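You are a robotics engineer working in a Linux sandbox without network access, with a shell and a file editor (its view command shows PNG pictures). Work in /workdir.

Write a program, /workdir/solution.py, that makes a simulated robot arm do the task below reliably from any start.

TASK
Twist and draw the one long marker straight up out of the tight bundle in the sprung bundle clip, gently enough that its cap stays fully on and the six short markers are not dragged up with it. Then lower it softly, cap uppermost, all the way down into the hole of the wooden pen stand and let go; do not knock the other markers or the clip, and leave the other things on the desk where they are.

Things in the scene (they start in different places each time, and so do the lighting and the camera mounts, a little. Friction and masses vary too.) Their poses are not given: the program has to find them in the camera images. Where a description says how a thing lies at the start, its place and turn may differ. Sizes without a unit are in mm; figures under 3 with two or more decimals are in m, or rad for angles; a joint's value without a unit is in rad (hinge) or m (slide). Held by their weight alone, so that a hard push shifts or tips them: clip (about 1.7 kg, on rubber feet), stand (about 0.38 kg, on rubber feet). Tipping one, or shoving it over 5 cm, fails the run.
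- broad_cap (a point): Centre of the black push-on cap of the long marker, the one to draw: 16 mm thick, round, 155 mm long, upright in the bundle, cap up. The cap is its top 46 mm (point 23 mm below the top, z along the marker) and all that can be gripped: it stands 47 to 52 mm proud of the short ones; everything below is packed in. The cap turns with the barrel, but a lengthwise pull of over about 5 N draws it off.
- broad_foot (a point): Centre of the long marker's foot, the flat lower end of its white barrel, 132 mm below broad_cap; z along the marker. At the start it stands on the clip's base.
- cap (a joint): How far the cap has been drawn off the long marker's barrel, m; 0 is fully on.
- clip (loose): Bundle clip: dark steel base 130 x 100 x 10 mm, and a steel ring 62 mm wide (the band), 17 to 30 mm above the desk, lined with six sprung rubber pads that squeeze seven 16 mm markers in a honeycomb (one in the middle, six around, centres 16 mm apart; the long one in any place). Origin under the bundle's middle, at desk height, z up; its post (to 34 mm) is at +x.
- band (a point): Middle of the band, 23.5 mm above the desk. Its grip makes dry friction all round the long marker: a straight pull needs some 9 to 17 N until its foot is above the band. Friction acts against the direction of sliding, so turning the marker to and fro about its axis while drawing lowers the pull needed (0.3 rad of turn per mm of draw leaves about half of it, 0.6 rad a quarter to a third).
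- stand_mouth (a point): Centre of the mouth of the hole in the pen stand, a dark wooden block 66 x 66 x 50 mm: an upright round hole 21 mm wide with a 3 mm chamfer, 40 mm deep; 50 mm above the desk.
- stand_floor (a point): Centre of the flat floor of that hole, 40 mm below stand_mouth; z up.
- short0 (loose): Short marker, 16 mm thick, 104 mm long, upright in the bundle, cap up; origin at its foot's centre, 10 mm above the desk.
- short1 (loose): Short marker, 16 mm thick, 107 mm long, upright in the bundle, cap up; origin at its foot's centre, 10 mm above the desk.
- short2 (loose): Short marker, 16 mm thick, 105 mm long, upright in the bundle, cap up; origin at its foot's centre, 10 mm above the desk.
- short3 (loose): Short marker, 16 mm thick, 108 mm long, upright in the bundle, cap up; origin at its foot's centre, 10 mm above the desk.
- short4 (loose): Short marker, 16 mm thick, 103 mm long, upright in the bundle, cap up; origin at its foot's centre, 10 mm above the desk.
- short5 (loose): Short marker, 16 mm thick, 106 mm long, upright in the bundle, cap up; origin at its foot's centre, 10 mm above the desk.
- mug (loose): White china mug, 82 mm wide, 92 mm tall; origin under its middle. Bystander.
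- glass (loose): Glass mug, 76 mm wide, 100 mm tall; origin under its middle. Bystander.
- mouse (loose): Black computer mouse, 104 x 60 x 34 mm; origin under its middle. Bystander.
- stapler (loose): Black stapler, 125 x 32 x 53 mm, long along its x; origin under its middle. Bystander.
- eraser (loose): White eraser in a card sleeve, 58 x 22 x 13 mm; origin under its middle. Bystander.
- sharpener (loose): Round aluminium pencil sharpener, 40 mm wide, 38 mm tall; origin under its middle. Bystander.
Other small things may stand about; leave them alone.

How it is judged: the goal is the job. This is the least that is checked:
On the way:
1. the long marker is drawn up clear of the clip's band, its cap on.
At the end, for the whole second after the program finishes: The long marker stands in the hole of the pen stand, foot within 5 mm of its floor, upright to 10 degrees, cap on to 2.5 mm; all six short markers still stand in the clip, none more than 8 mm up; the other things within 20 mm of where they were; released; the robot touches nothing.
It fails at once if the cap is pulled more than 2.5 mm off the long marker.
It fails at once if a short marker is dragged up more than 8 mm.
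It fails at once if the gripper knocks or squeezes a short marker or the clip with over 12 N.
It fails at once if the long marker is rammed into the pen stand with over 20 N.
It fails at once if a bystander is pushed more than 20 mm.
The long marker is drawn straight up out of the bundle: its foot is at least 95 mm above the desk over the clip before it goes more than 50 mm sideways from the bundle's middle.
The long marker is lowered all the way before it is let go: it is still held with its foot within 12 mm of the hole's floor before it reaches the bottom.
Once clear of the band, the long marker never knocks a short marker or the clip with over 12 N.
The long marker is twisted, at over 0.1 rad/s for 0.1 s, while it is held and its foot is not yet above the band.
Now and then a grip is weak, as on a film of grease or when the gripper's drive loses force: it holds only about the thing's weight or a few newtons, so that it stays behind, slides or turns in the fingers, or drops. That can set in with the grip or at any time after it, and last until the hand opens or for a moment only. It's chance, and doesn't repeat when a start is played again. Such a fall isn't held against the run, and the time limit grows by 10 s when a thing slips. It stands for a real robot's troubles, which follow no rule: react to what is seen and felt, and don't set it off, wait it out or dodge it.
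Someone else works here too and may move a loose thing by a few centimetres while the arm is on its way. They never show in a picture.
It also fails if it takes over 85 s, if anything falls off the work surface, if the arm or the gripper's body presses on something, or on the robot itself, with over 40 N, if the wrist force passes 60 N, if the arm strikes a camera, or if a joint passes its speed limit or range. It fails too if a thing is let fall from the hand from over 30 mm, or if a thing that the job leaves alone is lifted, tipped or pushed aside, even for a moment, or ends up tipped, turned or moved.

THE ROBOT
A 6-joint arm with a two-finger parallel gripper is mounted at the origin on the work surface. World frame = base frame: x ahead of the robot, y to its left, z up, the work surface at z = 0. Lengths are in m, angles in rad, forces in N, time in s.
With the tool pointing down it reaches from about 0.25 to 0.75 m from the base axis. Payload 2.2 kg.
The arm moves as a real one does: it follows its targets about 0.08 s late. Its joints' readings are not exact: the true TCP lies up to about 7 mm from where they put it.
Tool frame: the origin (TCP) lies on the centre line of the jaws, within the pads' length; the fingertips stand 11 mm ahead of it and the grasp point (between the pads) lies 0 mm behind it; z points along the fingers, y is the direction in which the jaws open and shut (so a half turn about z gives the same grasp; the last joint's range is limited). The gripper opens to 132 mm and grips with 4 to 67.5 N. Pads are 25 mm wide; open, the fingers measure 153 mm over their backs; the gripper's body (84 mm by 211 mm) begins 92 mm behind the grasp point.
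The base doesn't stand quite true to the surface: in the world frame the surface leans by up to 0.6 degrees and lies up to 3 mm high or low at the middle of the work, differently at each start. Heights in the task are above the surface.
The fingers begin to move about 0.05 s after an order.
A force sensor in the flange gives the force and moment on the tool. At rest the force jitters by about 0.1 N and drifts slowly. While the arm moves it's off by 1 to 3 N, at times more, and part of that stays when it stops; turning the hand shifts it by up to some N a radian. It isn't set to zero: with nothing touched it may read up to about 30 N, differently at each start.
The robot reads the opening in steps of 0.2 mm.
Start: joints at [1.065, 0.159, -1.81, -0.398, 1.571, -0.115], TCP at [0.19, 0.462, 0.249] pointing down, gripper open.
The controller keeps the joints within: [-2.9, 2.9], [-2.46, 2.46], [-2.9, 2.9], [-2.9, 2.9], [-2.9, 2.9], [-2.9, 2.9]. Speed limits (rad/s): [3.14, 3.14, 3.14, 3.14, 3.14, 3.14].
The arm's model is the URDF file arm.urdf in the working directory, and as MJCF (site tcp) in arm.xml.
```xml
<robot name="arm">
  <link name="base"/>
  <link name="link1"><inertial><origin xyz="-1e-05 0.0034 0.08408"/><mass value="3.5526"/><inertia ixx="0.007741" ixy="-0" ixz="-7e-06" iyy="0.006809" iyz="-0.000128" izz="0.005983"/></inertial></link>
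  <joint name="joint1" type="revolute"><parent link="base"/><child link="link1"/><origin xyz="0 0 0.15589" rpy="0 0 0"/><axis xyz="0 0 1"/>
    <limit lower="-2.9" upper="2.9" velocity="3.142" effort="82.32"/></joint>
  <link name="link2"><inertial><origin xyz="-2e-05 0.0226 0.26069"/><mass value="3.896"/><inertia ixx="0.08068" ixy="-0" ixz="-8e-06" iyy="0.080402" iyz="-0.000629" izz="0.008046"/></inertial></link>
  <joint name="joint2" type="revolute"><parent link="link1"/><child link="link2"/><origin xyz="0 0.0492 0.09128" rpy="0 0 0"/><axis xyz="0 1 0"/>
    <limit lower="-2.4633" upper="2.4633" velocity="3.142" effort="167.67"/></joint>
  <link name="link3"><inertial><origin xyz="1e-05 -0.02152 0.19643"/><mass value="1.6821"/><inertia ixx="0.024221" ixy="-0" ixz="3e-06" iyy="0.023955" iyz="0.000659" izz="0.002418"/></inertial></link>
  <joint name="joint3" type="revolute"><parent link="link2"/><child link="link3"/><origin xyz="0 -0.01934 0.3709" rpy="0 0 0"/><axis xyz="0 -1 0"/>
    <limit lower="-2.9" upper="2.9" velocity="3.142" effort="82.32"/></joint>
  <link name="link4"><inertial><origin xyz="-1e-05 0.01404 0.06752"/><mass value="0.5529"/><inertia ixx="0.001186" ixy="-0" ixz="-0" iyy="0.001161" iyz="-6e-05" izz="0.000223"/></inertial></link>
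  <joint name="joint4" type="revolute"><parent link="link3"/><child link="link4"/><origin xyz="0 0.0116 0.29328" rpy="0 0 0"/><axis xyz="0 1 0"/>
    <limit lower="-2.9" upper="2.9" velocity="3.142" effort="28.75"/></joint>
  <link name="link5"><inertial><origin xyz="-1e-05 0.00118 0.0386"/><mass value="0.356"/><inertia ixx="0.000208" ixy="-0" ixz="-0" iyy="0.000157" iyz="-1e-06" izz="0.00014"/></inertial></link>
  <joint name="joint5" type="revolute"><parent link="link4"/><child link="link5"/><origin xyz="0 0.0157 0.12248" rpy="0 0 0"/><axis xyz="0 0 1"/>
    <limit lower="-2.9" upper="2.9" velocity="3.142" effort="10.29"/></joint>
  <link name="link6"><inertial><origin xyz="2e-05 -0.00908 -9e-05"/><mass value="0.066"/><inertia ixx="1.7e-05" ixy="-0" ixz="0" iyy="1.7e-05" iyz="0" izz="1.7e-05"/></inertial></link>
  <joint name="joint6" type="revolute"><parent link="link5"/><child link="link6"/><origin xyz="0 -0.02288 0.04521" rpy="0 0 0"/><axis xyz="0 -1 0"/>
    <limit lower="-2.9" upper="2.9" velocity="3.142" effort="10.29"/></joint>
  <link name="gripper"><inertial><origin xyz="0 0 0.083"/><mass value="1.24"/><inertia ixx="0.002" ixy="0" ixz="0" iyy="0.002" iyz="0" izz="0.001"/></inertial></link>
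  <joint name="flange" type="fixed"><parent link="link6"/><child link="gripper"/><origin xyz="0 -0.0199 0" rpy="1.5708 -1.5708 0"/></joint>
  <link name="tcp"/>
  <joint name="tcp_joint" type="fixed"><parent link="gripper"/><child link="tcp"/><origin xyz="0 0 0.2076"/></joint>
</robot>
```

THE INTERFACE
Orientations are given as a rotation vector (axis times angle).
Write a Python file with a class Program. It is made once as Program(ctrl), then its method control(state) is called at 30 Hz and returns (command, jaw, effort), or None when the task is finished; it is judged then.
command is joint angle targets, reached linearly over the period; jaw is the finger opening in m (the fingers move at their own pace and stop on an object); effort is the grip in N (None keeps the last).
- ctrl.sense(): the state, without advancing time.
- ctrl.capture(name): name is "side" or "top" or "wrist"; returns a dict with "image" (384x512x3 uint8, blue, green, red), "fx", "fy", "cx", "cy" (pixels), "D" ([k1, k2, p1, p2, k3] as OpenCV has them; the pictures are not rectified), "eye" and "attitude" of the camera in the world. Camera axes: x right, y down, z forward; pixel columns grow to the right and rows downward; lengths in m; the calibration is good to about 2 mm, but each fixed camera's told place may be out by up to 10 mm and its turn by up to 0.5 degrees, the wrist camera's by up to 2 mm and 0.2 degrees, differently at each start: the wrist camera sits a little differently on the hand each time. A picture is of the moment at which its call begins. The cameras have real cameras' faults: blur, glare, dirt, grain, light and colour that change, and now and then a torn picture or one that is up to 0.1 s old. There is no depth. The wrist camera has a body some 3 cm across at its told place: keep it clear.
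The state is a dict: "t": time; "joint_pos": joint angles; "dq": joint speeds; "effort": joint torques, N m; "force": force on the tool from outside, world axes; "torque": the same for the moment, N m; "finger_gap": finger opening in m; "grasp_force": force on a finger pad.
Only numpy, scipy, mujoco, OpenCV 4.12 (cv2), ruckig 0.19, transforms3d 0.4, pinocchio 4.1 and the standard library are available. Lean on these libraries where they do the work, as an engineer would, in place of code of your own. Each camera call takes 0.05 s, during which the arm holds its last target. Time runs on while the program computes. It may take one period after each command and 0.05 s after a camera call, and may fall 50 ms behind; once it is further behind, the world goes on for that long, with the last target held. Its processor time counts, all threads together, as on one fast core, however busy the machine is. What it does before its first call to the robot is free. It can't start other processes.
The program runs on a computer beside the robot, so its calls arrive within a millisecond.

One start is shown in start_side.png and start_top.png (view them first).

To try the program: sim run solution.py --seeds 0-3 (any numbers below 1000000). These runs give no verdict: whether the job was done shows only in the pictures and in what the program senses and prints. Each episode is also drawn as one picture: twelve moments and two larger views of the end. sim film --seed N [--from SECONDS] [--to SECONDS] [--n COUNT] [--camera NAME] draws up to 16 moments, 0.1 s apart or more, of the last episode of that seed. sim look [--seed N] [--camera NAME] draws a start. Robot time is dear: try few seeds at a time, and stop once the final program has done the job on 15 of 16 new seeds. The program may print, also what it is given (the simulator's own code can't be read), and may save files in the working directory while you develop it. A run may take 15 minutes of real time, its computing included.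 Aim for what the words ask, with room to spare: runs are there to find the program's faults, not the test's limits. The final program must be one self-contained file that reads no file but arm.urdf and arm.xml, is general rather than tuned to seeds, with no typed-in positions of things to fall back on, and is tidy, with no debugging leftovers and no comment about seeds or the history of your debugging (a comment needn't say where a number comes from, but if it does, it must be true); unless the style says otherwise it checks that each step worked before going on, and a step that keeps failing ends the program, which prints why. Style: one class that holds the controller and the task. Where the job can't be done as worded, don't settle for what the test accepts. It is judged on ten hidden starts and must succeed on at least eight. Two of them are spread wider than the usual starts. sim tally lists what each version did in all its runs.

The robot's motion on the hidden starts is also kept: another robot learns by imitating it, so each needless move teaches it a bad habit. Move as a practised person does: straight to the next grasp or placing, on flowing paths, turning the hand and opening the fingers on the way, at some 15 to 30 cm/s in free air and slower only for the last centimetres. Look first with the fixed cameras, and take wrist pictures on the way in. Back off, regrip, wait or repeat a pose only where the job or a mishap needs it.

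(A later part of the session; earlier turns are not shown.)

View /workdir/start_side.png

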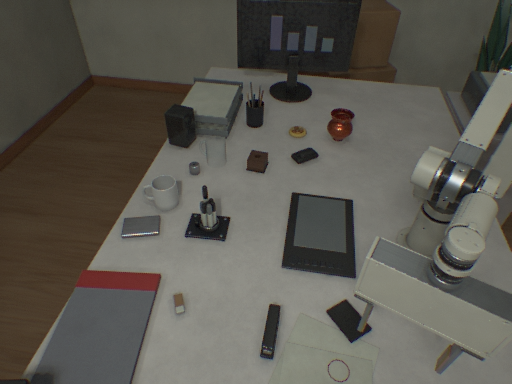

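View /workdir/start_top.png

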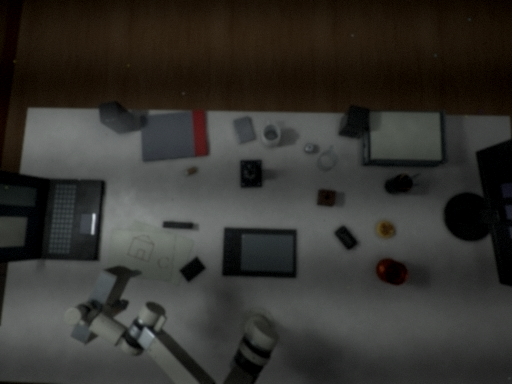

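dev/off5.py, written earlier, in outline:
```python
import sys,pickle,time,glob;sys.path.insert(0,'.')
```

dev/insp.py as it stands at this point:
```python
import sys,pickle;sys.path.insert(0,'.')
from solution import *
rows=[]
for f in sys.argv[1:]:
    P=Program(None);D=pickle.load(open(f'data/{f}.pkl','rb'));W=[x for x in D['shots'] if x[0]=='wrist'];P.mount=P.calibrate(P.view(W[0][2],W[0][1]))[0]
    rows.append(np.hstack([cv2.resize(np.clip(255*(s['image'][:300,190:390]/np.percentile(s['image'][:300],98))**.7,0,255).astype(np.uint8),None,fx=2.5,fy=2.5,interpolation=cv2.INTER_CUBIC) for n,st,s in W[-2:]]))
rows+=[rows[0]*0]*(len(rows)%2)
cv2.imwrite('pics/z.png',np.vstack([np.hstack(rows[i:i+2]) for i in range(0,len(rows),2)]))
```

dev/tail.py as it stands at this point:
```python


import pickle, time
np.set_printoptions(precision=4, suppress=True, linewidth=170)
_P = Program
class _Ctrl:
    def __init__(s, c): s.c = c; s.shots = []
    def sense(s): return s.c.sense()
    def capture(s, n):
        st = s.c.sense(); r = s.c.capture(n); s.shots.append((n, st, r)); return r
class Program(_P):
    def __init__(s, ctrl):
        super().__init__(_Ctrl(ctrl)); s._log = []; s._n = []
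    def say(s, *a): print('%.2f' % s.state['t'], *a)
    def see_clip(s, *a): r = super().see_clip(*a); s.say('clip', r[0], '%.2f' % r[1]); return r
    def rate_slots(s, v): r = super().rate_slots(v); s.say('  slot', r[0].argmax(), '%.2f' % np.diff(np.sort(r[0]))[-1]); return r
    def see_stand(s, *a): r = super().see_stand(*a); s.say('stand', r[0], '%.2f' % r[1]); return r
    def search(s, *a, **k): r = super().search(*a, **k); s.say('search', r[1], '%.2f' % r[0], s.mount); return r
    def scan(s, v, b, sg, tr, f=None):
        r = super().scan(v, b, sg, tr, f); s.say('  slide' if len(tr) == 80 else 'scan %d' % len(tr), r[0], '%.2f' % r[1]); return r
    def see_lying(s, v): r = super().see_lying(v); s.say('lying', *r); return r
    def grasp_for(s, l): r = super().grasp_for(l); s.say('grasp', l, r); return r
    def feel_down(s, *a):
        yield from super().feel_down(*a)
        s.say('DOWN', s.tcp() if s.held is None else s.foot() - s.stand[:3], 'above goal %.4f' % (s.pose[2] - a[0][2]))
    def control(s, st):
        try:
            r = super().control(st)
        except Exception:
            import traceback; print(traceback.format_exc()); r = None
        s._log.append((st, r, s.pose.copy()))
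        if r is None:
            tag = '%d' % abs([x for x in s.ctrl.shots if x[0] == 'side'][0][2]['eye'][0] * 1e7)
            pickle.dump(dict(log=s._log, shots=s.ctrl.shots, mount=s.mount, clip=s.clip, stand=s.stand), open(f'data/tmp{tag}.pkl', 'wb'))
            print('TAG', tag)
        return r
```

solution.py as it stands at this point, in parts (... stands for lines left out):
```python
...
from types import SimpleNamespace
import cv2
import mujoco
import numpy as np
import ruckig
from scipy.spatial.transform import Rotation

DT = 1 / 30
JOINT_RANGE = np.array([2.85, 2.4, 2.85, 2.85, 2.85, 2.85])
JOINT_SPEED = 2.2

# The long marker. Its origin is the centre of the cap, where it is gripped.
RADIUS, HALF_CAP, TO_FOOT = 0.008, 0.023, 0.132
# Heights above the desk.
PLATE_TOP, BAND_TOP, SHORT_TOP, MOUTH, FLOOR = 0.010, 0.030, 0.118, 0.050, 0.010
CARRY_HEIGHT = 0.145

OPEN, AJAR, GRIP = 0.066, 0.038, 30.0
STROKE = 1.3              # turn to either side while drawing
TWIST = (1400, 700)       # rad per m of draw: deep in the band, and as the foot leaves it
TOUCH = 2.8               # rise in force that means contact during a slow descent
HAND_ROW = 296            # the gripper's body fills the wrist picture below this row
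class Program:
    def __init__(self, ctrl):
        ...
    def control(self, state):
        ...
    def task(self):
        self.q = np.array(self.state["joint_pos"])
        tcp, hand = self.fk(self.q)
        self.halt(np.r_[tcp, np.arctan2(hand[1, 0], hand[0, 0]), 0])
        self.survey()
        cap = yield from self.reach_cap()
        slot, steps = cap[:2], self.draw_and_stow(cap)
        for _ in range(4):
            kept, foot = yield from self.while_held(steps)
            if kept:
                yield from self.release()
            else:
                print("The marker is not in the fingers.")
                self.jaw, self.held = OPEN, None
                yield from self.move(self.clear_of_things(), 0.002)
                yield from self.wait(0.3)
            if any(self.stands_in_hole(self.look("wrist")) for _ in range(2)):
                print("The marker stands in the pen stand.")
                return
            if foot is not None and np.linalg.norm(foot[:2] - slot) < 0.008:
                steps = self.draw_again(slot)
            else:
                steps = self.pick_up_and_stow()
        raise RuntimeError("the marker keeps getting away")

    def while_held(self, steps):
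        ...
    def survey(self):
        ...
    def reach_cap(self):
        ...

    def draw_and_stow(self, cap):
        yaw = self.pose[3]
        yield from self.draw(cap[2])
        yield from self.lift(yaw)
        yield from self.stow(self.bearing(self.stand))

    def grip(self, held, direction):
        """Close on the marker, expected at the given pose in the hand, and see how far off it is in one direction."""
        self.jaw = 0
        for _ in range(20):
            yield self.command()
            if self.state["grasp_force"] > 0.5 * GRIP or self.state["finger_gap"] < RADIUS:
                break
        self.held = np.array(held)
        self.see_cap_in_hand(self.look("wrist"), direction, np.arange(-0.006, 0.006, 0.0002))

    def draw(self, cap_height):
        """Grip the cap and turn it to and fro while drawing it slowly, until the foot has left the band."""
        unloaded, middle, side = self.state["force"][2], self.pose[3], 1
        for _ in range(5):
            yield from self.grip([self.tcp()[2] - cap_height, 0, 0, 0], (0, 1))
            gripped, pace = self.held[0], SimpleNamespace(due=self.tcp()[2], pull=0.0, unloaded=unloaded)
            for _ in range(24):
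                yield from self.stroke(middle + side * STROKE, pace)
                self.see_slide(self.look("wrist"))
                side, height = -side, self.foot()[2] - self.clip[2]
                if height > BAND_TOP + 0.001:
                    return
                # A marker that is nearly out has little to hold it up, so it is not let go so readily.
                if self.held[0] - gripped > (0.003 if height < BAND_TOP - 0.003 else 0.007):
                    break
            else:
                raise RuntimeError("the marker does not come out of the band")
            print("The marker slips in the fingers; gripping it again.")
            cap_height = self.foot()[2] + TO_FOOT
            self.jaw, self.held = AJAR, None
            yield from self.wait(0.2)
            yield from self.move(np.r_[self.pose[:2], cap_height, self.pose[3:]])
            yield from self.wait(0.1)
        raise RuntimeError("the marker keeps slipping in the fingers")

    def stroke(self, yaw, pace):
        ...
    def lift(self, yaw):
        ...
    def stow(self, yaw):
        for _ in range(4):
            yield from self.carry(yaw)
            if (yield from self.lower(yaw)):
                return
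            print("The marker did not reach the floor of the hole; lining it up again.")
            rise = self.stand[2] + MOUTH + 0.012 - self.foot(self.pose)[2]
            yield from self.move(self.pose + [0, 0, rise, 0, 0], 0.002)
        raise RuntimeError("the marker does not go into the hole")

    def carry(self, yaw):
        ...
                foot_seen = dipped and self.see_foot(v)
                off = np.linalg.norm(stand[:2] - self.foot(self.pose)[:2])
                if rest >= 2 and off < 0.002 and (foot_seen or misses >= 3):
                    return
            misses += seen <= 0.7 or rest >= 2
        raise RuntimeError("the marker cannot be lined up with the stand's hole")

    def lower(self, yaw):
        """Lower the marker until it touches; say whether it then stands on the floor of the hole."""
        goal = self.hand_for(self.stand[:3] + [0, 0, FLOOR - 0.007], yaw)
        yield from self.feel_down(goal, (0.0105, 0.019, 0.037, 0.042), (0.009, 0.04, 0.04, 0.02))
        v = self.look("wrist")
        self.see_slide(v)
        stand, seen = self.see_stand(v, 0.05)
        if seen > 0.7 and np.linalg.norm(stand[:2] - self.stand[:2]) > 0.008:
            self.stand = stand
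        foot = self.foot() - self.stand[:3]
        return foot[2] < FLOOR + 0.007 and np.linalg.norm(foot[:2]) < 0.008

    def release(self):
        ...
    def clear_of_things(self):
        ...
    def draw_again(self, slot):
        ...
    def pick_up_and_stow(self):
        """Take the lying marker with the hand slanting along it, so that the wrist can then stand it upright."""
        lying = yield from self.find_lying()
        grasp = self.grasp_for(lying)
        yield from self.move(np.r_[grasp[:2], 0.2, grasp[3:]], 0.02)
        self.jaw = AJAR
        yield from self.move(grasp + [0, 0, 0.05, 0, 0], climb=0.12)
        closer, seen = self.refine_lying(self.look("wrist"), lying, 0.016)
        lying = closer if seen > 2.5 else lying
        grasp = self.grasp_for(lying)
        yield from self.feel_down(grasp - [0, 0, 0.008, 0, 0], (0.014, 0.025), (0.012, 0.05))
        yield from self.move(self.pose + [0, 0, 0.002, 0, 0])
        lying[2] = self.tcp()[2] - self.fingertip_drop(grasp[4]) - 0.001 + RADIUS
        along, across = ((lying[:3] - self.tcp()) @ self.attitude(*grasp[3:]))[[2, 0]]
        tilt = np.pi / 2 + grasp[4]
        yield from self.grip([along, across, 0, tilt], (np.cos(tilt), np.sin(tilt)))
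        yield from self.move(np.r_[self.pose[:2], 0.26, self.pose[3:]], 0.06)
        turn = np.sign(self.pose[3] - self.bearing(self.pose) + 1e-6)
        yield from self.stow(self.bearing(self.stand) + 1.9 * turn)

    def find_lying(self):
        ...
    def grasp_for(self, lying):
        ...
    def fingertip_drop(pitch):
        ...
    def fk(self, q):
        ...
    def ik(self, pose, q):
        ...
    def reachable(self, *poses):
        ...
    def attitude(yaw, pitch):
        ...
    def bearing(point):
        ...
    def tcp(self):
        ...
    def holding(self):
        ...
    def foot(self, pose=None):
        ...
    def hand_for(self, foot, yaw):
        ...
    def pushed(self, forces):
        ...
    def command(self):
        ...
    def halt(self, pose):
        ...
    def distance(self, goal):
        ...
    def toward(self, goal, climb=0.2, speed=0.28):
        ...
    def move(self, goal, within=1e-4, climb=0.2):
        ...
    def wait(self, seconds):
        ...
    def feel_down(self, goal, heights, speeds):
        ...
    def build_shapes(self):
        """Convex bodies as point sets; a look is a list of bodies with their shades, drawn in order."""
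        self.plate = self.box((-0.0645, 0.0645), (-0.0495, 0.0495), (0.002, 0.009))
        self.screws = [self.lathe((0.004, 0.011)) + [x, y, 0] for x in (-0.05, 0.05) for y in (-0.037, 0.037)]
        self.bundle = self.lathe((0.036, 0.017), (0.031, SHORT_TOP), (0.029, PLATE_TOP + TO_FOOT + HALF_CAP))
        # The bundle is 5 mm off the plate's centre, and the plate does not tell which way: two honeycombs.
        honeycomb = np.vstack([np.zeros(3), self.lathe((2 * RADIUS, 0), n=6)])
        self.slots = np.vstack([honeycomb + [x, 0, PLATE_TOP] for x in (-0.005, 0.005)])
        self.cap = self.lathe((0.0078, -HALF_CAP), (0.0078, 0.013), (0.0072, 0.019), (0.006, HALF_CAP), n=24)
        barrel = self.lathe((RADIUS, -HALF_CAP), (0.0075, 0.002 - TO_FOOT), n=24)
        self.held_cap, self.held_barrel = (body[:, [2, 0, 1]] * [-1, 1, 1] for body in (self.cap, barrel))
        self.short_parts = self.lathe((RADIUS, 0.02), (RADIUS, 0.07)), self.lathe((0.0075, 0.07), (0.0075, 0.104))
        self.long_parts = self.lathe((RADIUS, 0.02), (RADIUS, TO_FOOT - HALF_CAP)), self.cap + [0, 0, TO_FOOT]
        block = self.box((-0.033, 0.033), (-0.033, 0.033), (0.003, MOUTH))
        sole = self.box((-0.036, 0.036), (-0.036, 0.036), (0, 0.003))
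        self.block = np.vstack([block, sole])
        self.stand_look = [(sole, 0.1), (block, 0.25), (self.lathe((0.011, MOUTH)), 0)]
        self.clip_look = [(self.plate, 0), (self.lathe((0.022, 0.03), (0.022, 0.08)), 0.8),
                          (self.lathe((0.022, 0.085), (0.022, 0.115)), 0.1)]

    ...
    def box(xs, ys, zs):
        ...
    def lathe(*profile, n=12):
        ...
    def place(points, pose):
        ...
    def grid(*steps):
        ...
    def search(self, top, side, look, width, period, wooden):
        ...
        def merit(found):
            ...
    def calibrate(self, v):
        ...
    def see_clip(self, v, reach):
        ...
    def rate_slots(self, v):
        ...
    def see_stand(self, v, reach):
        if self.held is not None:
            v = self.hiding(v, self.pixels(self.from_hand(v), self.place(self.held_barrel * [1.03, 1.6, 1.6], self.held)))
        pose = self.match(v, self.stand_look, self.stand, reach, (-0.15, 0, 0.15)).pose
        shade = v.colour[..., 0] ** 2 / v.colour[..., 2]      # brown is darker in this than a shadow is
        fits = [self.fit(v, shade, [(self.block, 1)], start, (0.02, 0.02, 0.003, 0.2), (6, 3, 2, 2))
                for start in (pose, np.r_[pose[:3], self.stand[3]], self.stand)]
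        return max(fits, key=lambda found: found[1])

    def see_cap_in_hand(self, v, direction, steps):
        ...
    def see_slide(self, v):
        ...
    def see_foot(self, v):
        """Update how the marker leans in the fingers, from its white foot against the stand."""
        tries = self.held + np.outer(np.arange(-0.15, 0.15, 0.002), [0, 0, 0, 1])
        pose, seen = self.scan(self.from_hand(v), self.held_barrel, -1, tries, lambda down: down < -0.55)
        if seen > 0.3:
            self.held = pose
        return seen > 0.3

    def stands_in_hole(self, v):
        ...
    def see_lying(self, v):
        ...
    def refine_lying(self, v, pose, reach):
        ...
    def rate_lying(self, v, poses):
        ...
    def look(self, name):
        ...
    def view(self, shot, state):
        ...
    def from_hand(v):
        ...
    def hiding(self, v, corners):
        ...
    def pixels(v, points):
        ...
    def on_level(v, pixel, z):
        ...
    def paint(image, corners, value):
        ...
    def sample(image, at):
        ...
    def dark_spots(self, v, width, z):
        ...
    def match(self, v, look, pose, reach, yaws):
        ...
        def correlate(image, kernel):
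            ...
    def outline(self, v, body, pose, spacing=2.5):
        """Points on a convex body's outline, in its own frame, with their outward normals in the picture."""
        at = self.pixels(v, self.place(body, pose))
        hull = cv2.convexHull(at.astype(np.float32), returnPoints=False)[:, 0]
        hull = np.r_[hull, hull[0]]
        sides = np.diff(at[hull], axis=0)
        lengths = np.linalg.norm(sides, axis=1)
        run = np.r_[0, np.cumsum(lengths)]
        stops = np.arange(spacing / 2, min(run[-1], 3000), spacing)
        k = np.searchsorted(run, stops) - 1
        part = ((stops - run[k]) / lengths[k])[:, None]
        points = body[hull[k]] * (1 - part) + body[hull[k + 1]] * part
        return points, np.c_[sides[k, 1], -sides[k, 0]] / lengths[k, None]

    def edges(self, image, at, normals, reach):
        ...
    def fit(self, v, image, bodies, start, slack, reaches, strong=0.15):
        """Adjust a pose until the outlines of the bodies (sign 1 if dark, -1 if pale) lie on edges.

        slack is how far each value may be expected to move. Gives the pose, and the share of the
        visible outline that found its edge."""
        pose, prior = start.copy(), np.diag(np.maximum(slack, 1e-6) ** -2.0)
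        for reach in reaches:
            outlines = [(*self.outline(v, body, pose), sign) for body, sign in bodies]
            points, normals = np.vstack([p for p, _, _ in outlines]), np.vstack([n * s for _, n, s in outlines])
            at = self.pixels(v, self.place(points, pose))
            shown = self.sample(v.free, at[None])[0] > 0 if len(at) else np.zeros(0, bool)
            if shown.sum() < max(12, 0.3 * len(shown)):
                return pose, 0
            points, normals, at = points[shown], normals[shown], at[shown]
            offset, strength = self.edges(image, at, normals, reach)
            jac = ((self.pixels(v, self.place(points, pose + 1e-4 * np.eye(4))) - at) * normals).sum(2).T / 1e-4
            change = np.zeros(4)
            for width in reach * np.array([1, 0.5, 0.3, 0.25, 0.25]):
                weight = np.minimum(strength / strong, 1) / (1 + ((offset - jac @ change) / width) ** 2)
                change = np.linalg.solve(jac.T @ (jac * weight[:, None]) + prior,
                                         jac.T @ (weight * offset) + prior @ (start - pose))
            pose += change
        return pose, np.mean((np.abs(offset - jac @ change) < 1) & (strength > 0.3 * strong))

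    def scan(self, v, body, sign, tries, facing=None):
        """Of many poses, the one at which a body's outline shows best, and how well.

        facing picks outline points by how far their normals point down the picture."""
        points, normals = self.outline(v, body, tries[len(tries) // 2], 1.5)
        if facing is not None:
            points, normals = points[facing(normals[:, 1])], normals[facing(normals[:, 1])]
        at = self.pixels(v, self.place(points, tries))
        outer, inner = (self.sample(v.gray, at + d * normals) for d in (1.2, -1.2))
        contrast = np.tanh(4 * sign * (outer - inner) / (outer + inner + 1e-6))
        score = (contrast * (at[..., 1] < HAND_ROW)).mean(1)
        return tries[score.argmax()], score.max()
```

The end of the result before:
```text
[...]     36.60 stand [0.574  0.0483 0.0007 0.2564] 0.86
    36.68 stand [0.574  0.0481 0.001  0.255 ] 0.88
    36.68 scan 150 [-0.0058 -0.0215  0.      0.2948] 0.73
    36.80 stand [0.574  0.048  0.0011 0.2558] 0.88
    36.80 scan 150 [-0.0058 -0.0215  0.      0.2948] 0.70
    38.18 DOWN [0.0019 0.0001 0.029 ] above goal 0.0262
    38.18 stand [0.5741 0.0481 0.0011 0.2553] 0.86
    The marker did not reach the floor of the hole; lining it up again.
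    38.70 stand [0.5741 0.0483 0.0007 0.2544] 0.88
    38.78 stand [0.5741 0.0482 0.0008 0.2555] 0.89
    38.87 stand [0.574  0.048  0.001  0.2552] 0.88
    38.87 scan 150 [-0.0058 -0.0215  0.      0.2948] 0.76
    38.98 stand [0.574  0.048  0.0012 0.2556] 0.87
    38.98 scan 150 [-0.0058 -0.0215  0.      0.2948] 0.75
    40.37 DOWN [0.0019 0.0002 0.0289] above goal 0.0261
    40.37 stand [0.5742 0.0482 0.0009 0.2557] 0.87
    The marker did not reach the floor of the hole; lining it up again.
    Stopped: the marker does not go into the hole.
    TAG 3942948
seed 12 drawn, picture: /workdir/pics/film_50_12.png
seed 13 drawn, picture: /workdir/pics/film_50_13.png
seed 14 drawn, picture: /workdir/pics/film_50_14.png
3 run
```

```bash
cd /workdir; python - <<'E'
import pickle,cv2,numpy as np
ims=[]
for f,ts in (('f3012',(23.41,25.9,28.05,30.95,31.68,33.2)),('f3014',(22.83,25.3,25.98,28.93,31.6,33.68))):
    S=[x for x in pickle.load(open(f'data/{f}.pkl','rb'))['shots'] if x[0]=='wrist']
    for t in ts:
        im=min(S,key=lambda x:abs(x[1]['t']-t))[2]['image'][:320,60:460];im=cv2.resize(im,None,fx=1.25,fy=1.25,interpolation=cv2.INTER_CUBIC);cv2.putText(im,str(t),(3,16),0,.6,(0,0,255),2);ims.append(im)
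cv2.imwrite('pics/z.png',np.vstack([np.hstack(ims[i:i+3]) for i in range(0,12,3)]))
E
```

View /workdir/pics/z.png

View /workdir/pics/film_50_12.png

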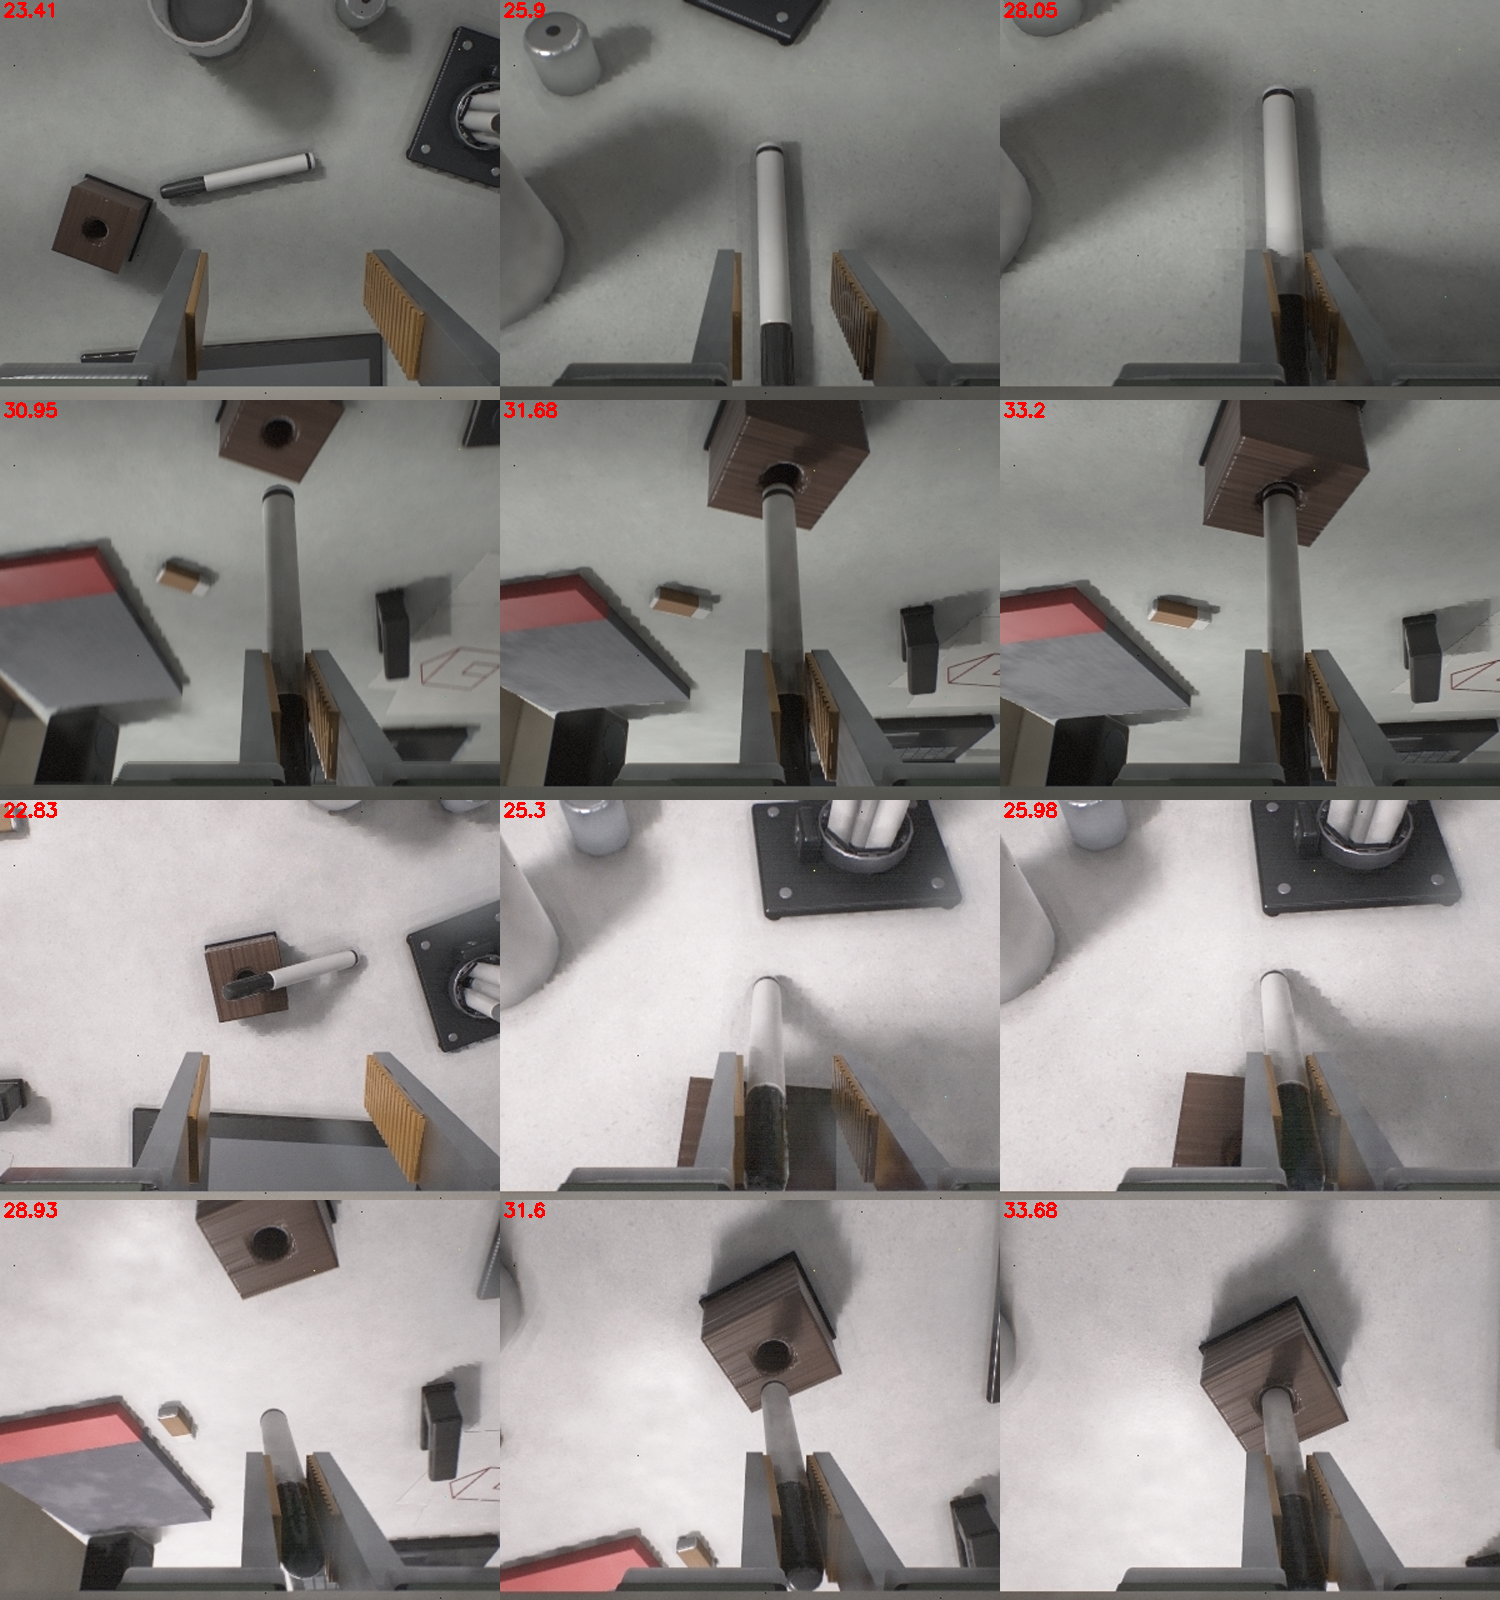

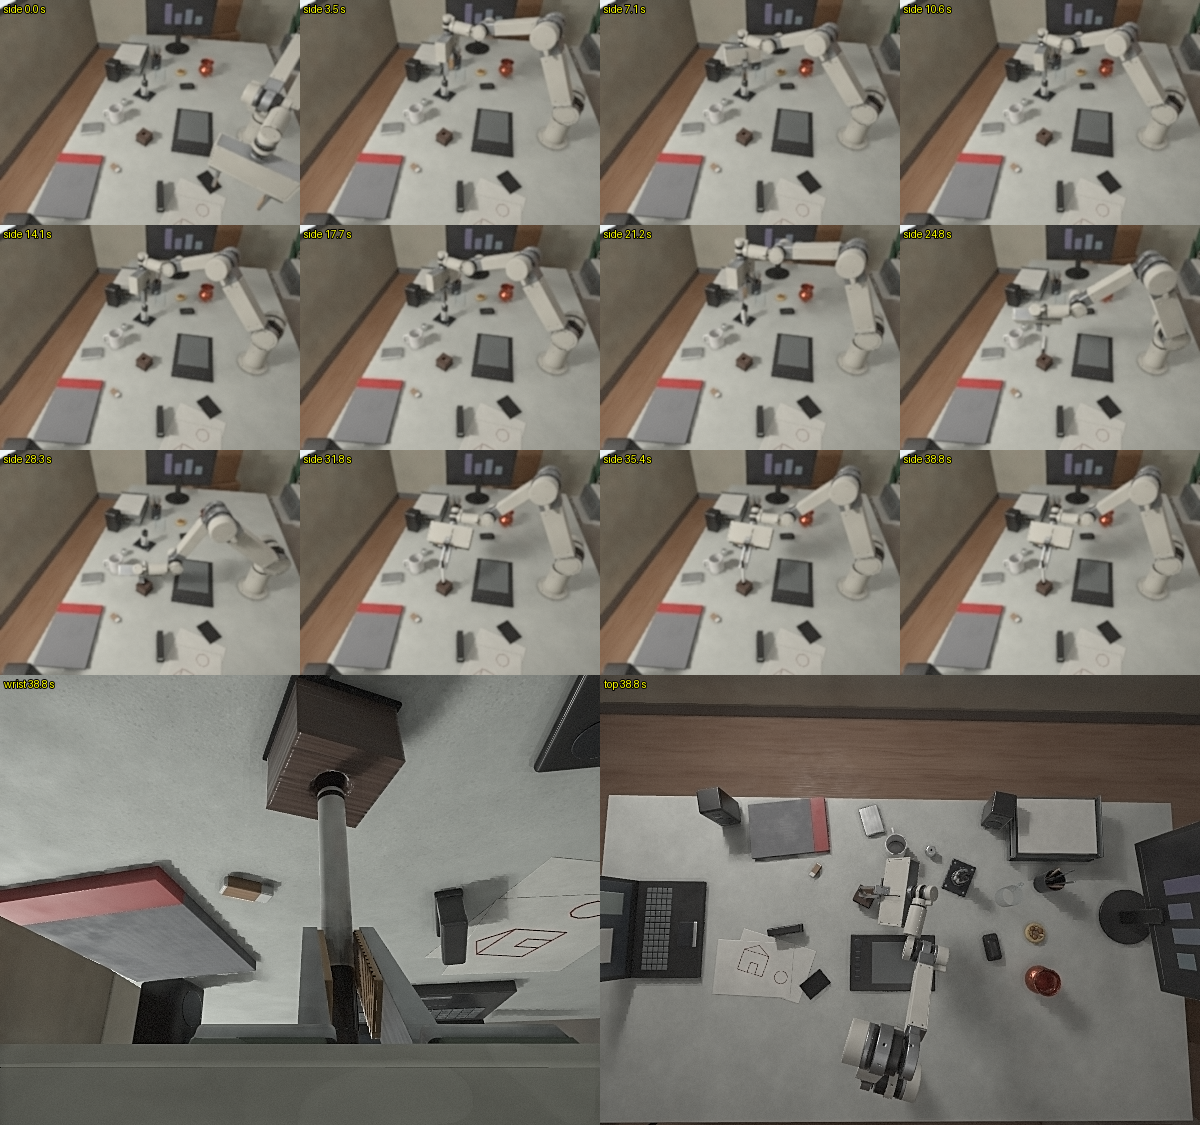

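```bash
cd /workdir; cat > dev/ring.py <<'E'
from off5 import *
for f,t in (('f3012',23.41),('dropB005',99),('f3013',23.95)):
    P,W=load(f);n,st,s=min(W,key=lambda x:abs(x[1]['t']-t));v=P.view(s,st);l=P.see_lying(v)[0]
    xs=np.arange(-.03,.14,.00025);g=P.sample(v.gray,P.pixels(v,P.place(np.c_[xs,0*xs,0*xs+.008],l))[None])[0];d=np.gradient(g)
    pk=lambda a,b,sg:xs[(xs>a)&(xs<b)][(sg*d)[(xs>a)&(xs<b)].argmax()]
    c=pk(.01,.035,1);print(f,'collar',c,'ring start',pk(.11,.135,-1)-c,'ring end',pk(.115,.135,1)-c)
E
python dev/ring.py
python - <<'E'
s=open('solution.py').read()
s=s.replace('''            outlines = [(*self.outline(v, body, pose), sign) for body, sign in bodies]
            points, normals = np.vstack([p for p, _, _ in outlines]), np.vstack([n * s for _, n, s in outlines])
            at = self.pixels(v, self.place(points, pose))
            shown = self.sample(v.free, at[None])[0] > 0 if len(at) else np.zeros(0, bool)
            if shown.sum() < max(12, 0.3 * len(shown)):
                return pose, 0
''','''            outlines = [self.outline(v, body, pose) for body, _ in bodies]
            points = np.vstack([p for p, _ in outlines])
            normals = np.vstack([n * sign for (_, n), (_, sign) in zip(outlines, bodies)])
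            signs = np.concatenate([np.full(len(p), sign) for (p, _), (_, sign) in zip(outlines, bodies)])
            at = self.pixels(v, self.place(points, pose))
            outer = np.ones(len(at), bool)
            for (p, n), (_, sign) in zip(outlines, bodies):
                if sign > 0:        # where dark bodies overlap, only their common outline shows
                    limit = (self.pixels(v, self.place(p, pose)) * n).sum(1)
                    outer &= (signs < 0) | (at @ n.T > limit - 0.5).any(1)
            shown = outer & (self.sample(v.free, at[None])[0] > 0)
            if shown.sum() < max(12, 0.3 * outer.sum()):
                return pose, 0
''')
s=s.replace("stops = np.arange(spacing / 2, min(run[-1], 3000), spacing)","count = int(np.clip(run[-1] / spacing, 4, 600))\n        stops = (np.arange(count) + 0.5) * run[-1] / count")
s=s.replace("        self.block = np.vstack([block, sole])\n","        self.stand_parts = [(block, 1), (sole, 1)]\n").replace("[(self.block, 1)]","self.stand_parts")
s=s.replace("barrel = self.lathe((RADIUS, -HALF_CAP), (0.0075, 0.002 - TO_FOOT), n=24)","barrel = self.lathe((RADIUS, -HALF_CAP), (0.0078, -TO_RING), n=24)")
s=s.replace("RADIUS, HALF_CAP, TO_FOOT = 0.008, 0.023, 0.132","RADIUS, HALF_CAP, TO_FOOT = 0.008, 0.023, 0.132\nTO_RING = 0.124           # where the white barrel meets the black ring near its foot")
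s=s.replace("self.held_barrel * [1.03, 1.6, 1.6]","self.held_barrel * [1.1, 1.6, 1.6]")
s=s.replace("from its white foot against the stand.","from the black ring near its foot.")
s=s.replace("lambda down: down < -0.55)","lambda down: down < -0.55, depth=6)")
s=s.replace("def scan(self, v, body, sign, tries, facing=None):","def scan(self, v, body, sign, tries, facing=None, depth=1.2):")
s=s.replace('''how far their normals point down the picture."""''','''how far their normals point down the picture; the body must keep
        its shade for depth pixels inside the outline."""''')
s=s.replace('''        outer, inner = (self.sample(v.gray, at + d * normals) for d in (1.2, -1.2))
        contrast = np.tanh(4 * sign * (outer - inner) / (outer + inner + 1e-6))
''','''        outer = self.sample(v.gray, at + 1.2 * normals)
        inners = np.array([self.sample(v.gray, at - d * normals) for d in np.arange(1.2, depth + 0.1, 1.2)])
        contrast = np.tanh(4 * sign * (outer - inners) / (outer + inners + 1e-6)).min(0)
''')
s=s.replace('''            yield from self.move(np.r_[self.pose[:2], cap_height, self.pose[3:]])
            yield from self.wait(0.1)
''','''            below = np.r_[self.pose[:2], cap_height - 0.008, self.pose[3:]]      # the joints stick on reversing
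            while self.tcp()[2] > cap_height + 0.002 and self.distance(below) > 1e-4:
                yield self.toward(below, climb=0.02)
            self.halt(np.r_[self.pose[:2], self.tcp()[2], self.pose[3:]])
''')
s=s.replace('''        for _ in range(4):
            yield from self.carry(yaw)
            if (yield from self.lower(yaw)):
''','''        # If it stops well inside the hole again and again, it is on the floor and sits lower in the fingers than seen.
        for floor in (FLOOR + 0.007, FLOOR + 0.007, MOUTH - 0.015, MOUTH - 0.015):
            yield from self.carry(yaw)
            if (yield from self.lower(yaw, floor)):
''').replace("def lower(self, yaw):","def lower(self, yaw, floor):").replace("say whether it then stands on the floor of the hole.","say whether its foot is then in the hole and below the given height.").replace("foot[2] < FLOOR + 0.007 and","foot[2] < floor and")
s=s.replace("grasp + [0, 0, 0.05, 0, 0], climb=0.12","grasp + [0, 0, 0.06, 0, 0], climb=0.12").replace("(0.014, 0.025), (0.012, 0.05))","(0.016, 0.025), (0.012, 0.03))")
s=s.replace("closer if seen > 2.5 else","closer if seen > 2 else")
s=s.replace('''        self.see_cap_in_hand(self.look("wrist"), direction, np.arange(-0.006, 0.006, 0.0002))''','''        self.see_cap_in_hand(self.look("wrist"), direction, np.arange(-reach, reach, 0.0002))''').replace("def grip(self, held, direction):","def grip(self, held, direction, reach):").replace("0, 0, 0], (0, 1))","0, 0, 0], (0, 1), 0.006)").replace("(np.cos(tilt), np.sin(tilt)))","(np.cos(tilt), np.sin(tilt)), 0.012)")
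s=s.replace('''        score = (contrast * (at[..., 1] < HAND_ROW)).mean(1)
''','''        shown = at[len(tries) // 2, :, 1] < HAND_ROW - 8
        score = (contrast * shown).sum(1) / max(shown.sum(), 1)
''')
open('solution.py','w').write(s)
E
sed -i 's/def scan(s, v, b, sg, tr, f=None):/def scan(s, v, b, sg, tr, *a, **k):/; s/super().scan(v, b, sg, tr, f)/super().scan(v, b, sg, tr, *a, **k)/' dev/tail.py
cat > dev/off7.py <<'E'
from off5 import *
np.set_printoptions(precision=4)
for f in ('f3012','f1010','f2011','run009','run004','run005'):
    P,W=load(f);print(f);P.held=None
    for n,st,s in W:
        if st['finger_gap']>.02 or st['t']<(28 if f=='f3012' else 17): continue
        v=P.view(s,st)
        if P.held is None:
            P.held=np.array([-.006,-.022,0,.8708] if f=='f3012' else [0,0,0,0.]);
        P.see_slide(v)
        if np.linalg.norm(v.tcp[:2]-P.stand[:2])<.1 and v.tcp[2]<.24 and st['t']<34:
            t=time.time();r=P.see_stand(v,.05);P.stand=r[0] if r[1]>.7 else P.stand;k=P.see_foot(v);print('  ',st['t'],r[0],'%.2f'%r[1],P.held,k,'%.0f'%(1e3*(time.time()-t)))
E
python dev/off7.py
```

```text
f3012 collar 0.023000000000000048 ring start 0.10275000000000009 ring end 0.1062500000000001
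dropB005 collar 0.02625000000000005 ring start 0.10250000000000009 ring end 0.1057500000000001
f3013 collar 0.02425000000000005 ring start 0.10200000000000009 ring end 0.1060000000000001
f3012
   31.3667 [0.5722 0.1083 0.0005 1.1088] 0.99 [-0.0095 -0.0262  0.      0.9008] True 26
   31.6833 [0.5723 0.1079 0.0019 1.1065] 0.97 [-0.0095 -0.0262  0.      0.9028] True 26
   32.0333 [0.5722 0.1077 0.0025 1.1087] 0.97 [-0.0095 -0.0262  0.      0.9028] True 23
   32.35 [0.5721 0.1072 0.0025 1.1072] 0.98 [-0.0095 -0.0262  0.      0.9028] True 24
   32.4333 [0.5724 0.1072 0.0029 1.1102] 0.92 [-0.0095 -0.0262  0.      0.9028] True 25
   32.5167 [0.5723 0.1074 0.0027 1.1085] 0.94 [-0.0095 -0.0262  0.      0.9028] True 24
   33.2 [0.5725 0.1074 0.0028 1.1104] 0.91 [-0.0095 -0.0262  0.      0.9048] True 22
   33.55 [0.5722 0.1082 0.0023 1.1078] 0.99 [-0.0095 -0.0262  0.      0.9048] True 24
   33.6333 [0.5723 0.1075 0.0028 1.1086] 0.92 [-0.0095 -0.0262  0.      0.9028] True 24
   33.7167 [0.5724 0.1077 0.0026 1.1065] 0.92 [-0.0095 -0.0262  0.      0.9028] True 23
   33.8333 [0.5724 0.1074 0.0028 1.1088] 0.93 [-0.0095 -0.0262  0.      0.9028] True 27
f1010
   30.6167 [ 0.5907 -0.1662 -0.0001  0.4097] 1.00 [0.0025 0.     0.     0.01  ] True 22
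   33.1667 [ 0.5908 -0.1663  0.0004  0.4098] 0.99 [0.003 0.    0.    0.01 ] False 23
f2011
   25.875 [ 0.511  -0.0472 -0.0024  1.1283] 0.98 [-0.001  0.     0.     0.024] True 22
   26.1583 [ 0.5109 -0.047  -0.0032  1.1255] 0.98 [-0.001  0.     0.     0.02 ] True 21
   28.6417 [ 0.5111 -0.0468 -0.0024  1.1263] 0.93 [-0.001  0.     0.    -0.058] True 22
run009
   21.2917 [0.6054 0.2142 0.     0.4997] 1.00 [-0.0005  0.      0.      0.012 ] True 27
   21.5417 [0.5862 0.2035 0.0009 0.5001] 0.98 [-0.0005  0.      0.      0.01  ] True 30
   22.025 [0.5859 0.2036 0.0013 0.4965] 0.99 [-0.0005  0.      0.      0.008 ] True 30
   24.5083 [0.5865 0.2038 0.0011 0.4988] 0.97 [-0.0005  0.      0.     -0.06  ] True 32
run004
   19.8917 [ 0.4948 -0.184   0.0016  1.1765] 0.96 [-0.0015  0.      0.      0.    ] True 29
   20.1417 [ 0.4948 -0.1839  0.002   1.1772] 0.99 [-0.002 -0.     0.     0.   ] True 28
   20.3917 [ 0.4948 -0.1839  0.002   1.1768] 0.99 [-0.002 -0.     0.     0.002] True 28
run005
   20.1583 [0.6544 0.1118 0.0009 1.0198] 0.98 [-0.0015  0.      0.      0.012 ] True 30
   20.575 [0.6545 0.1119 0.0021 1.0203] 0.99 [-0.0015  0.      0.      0.018 ] True 30
```

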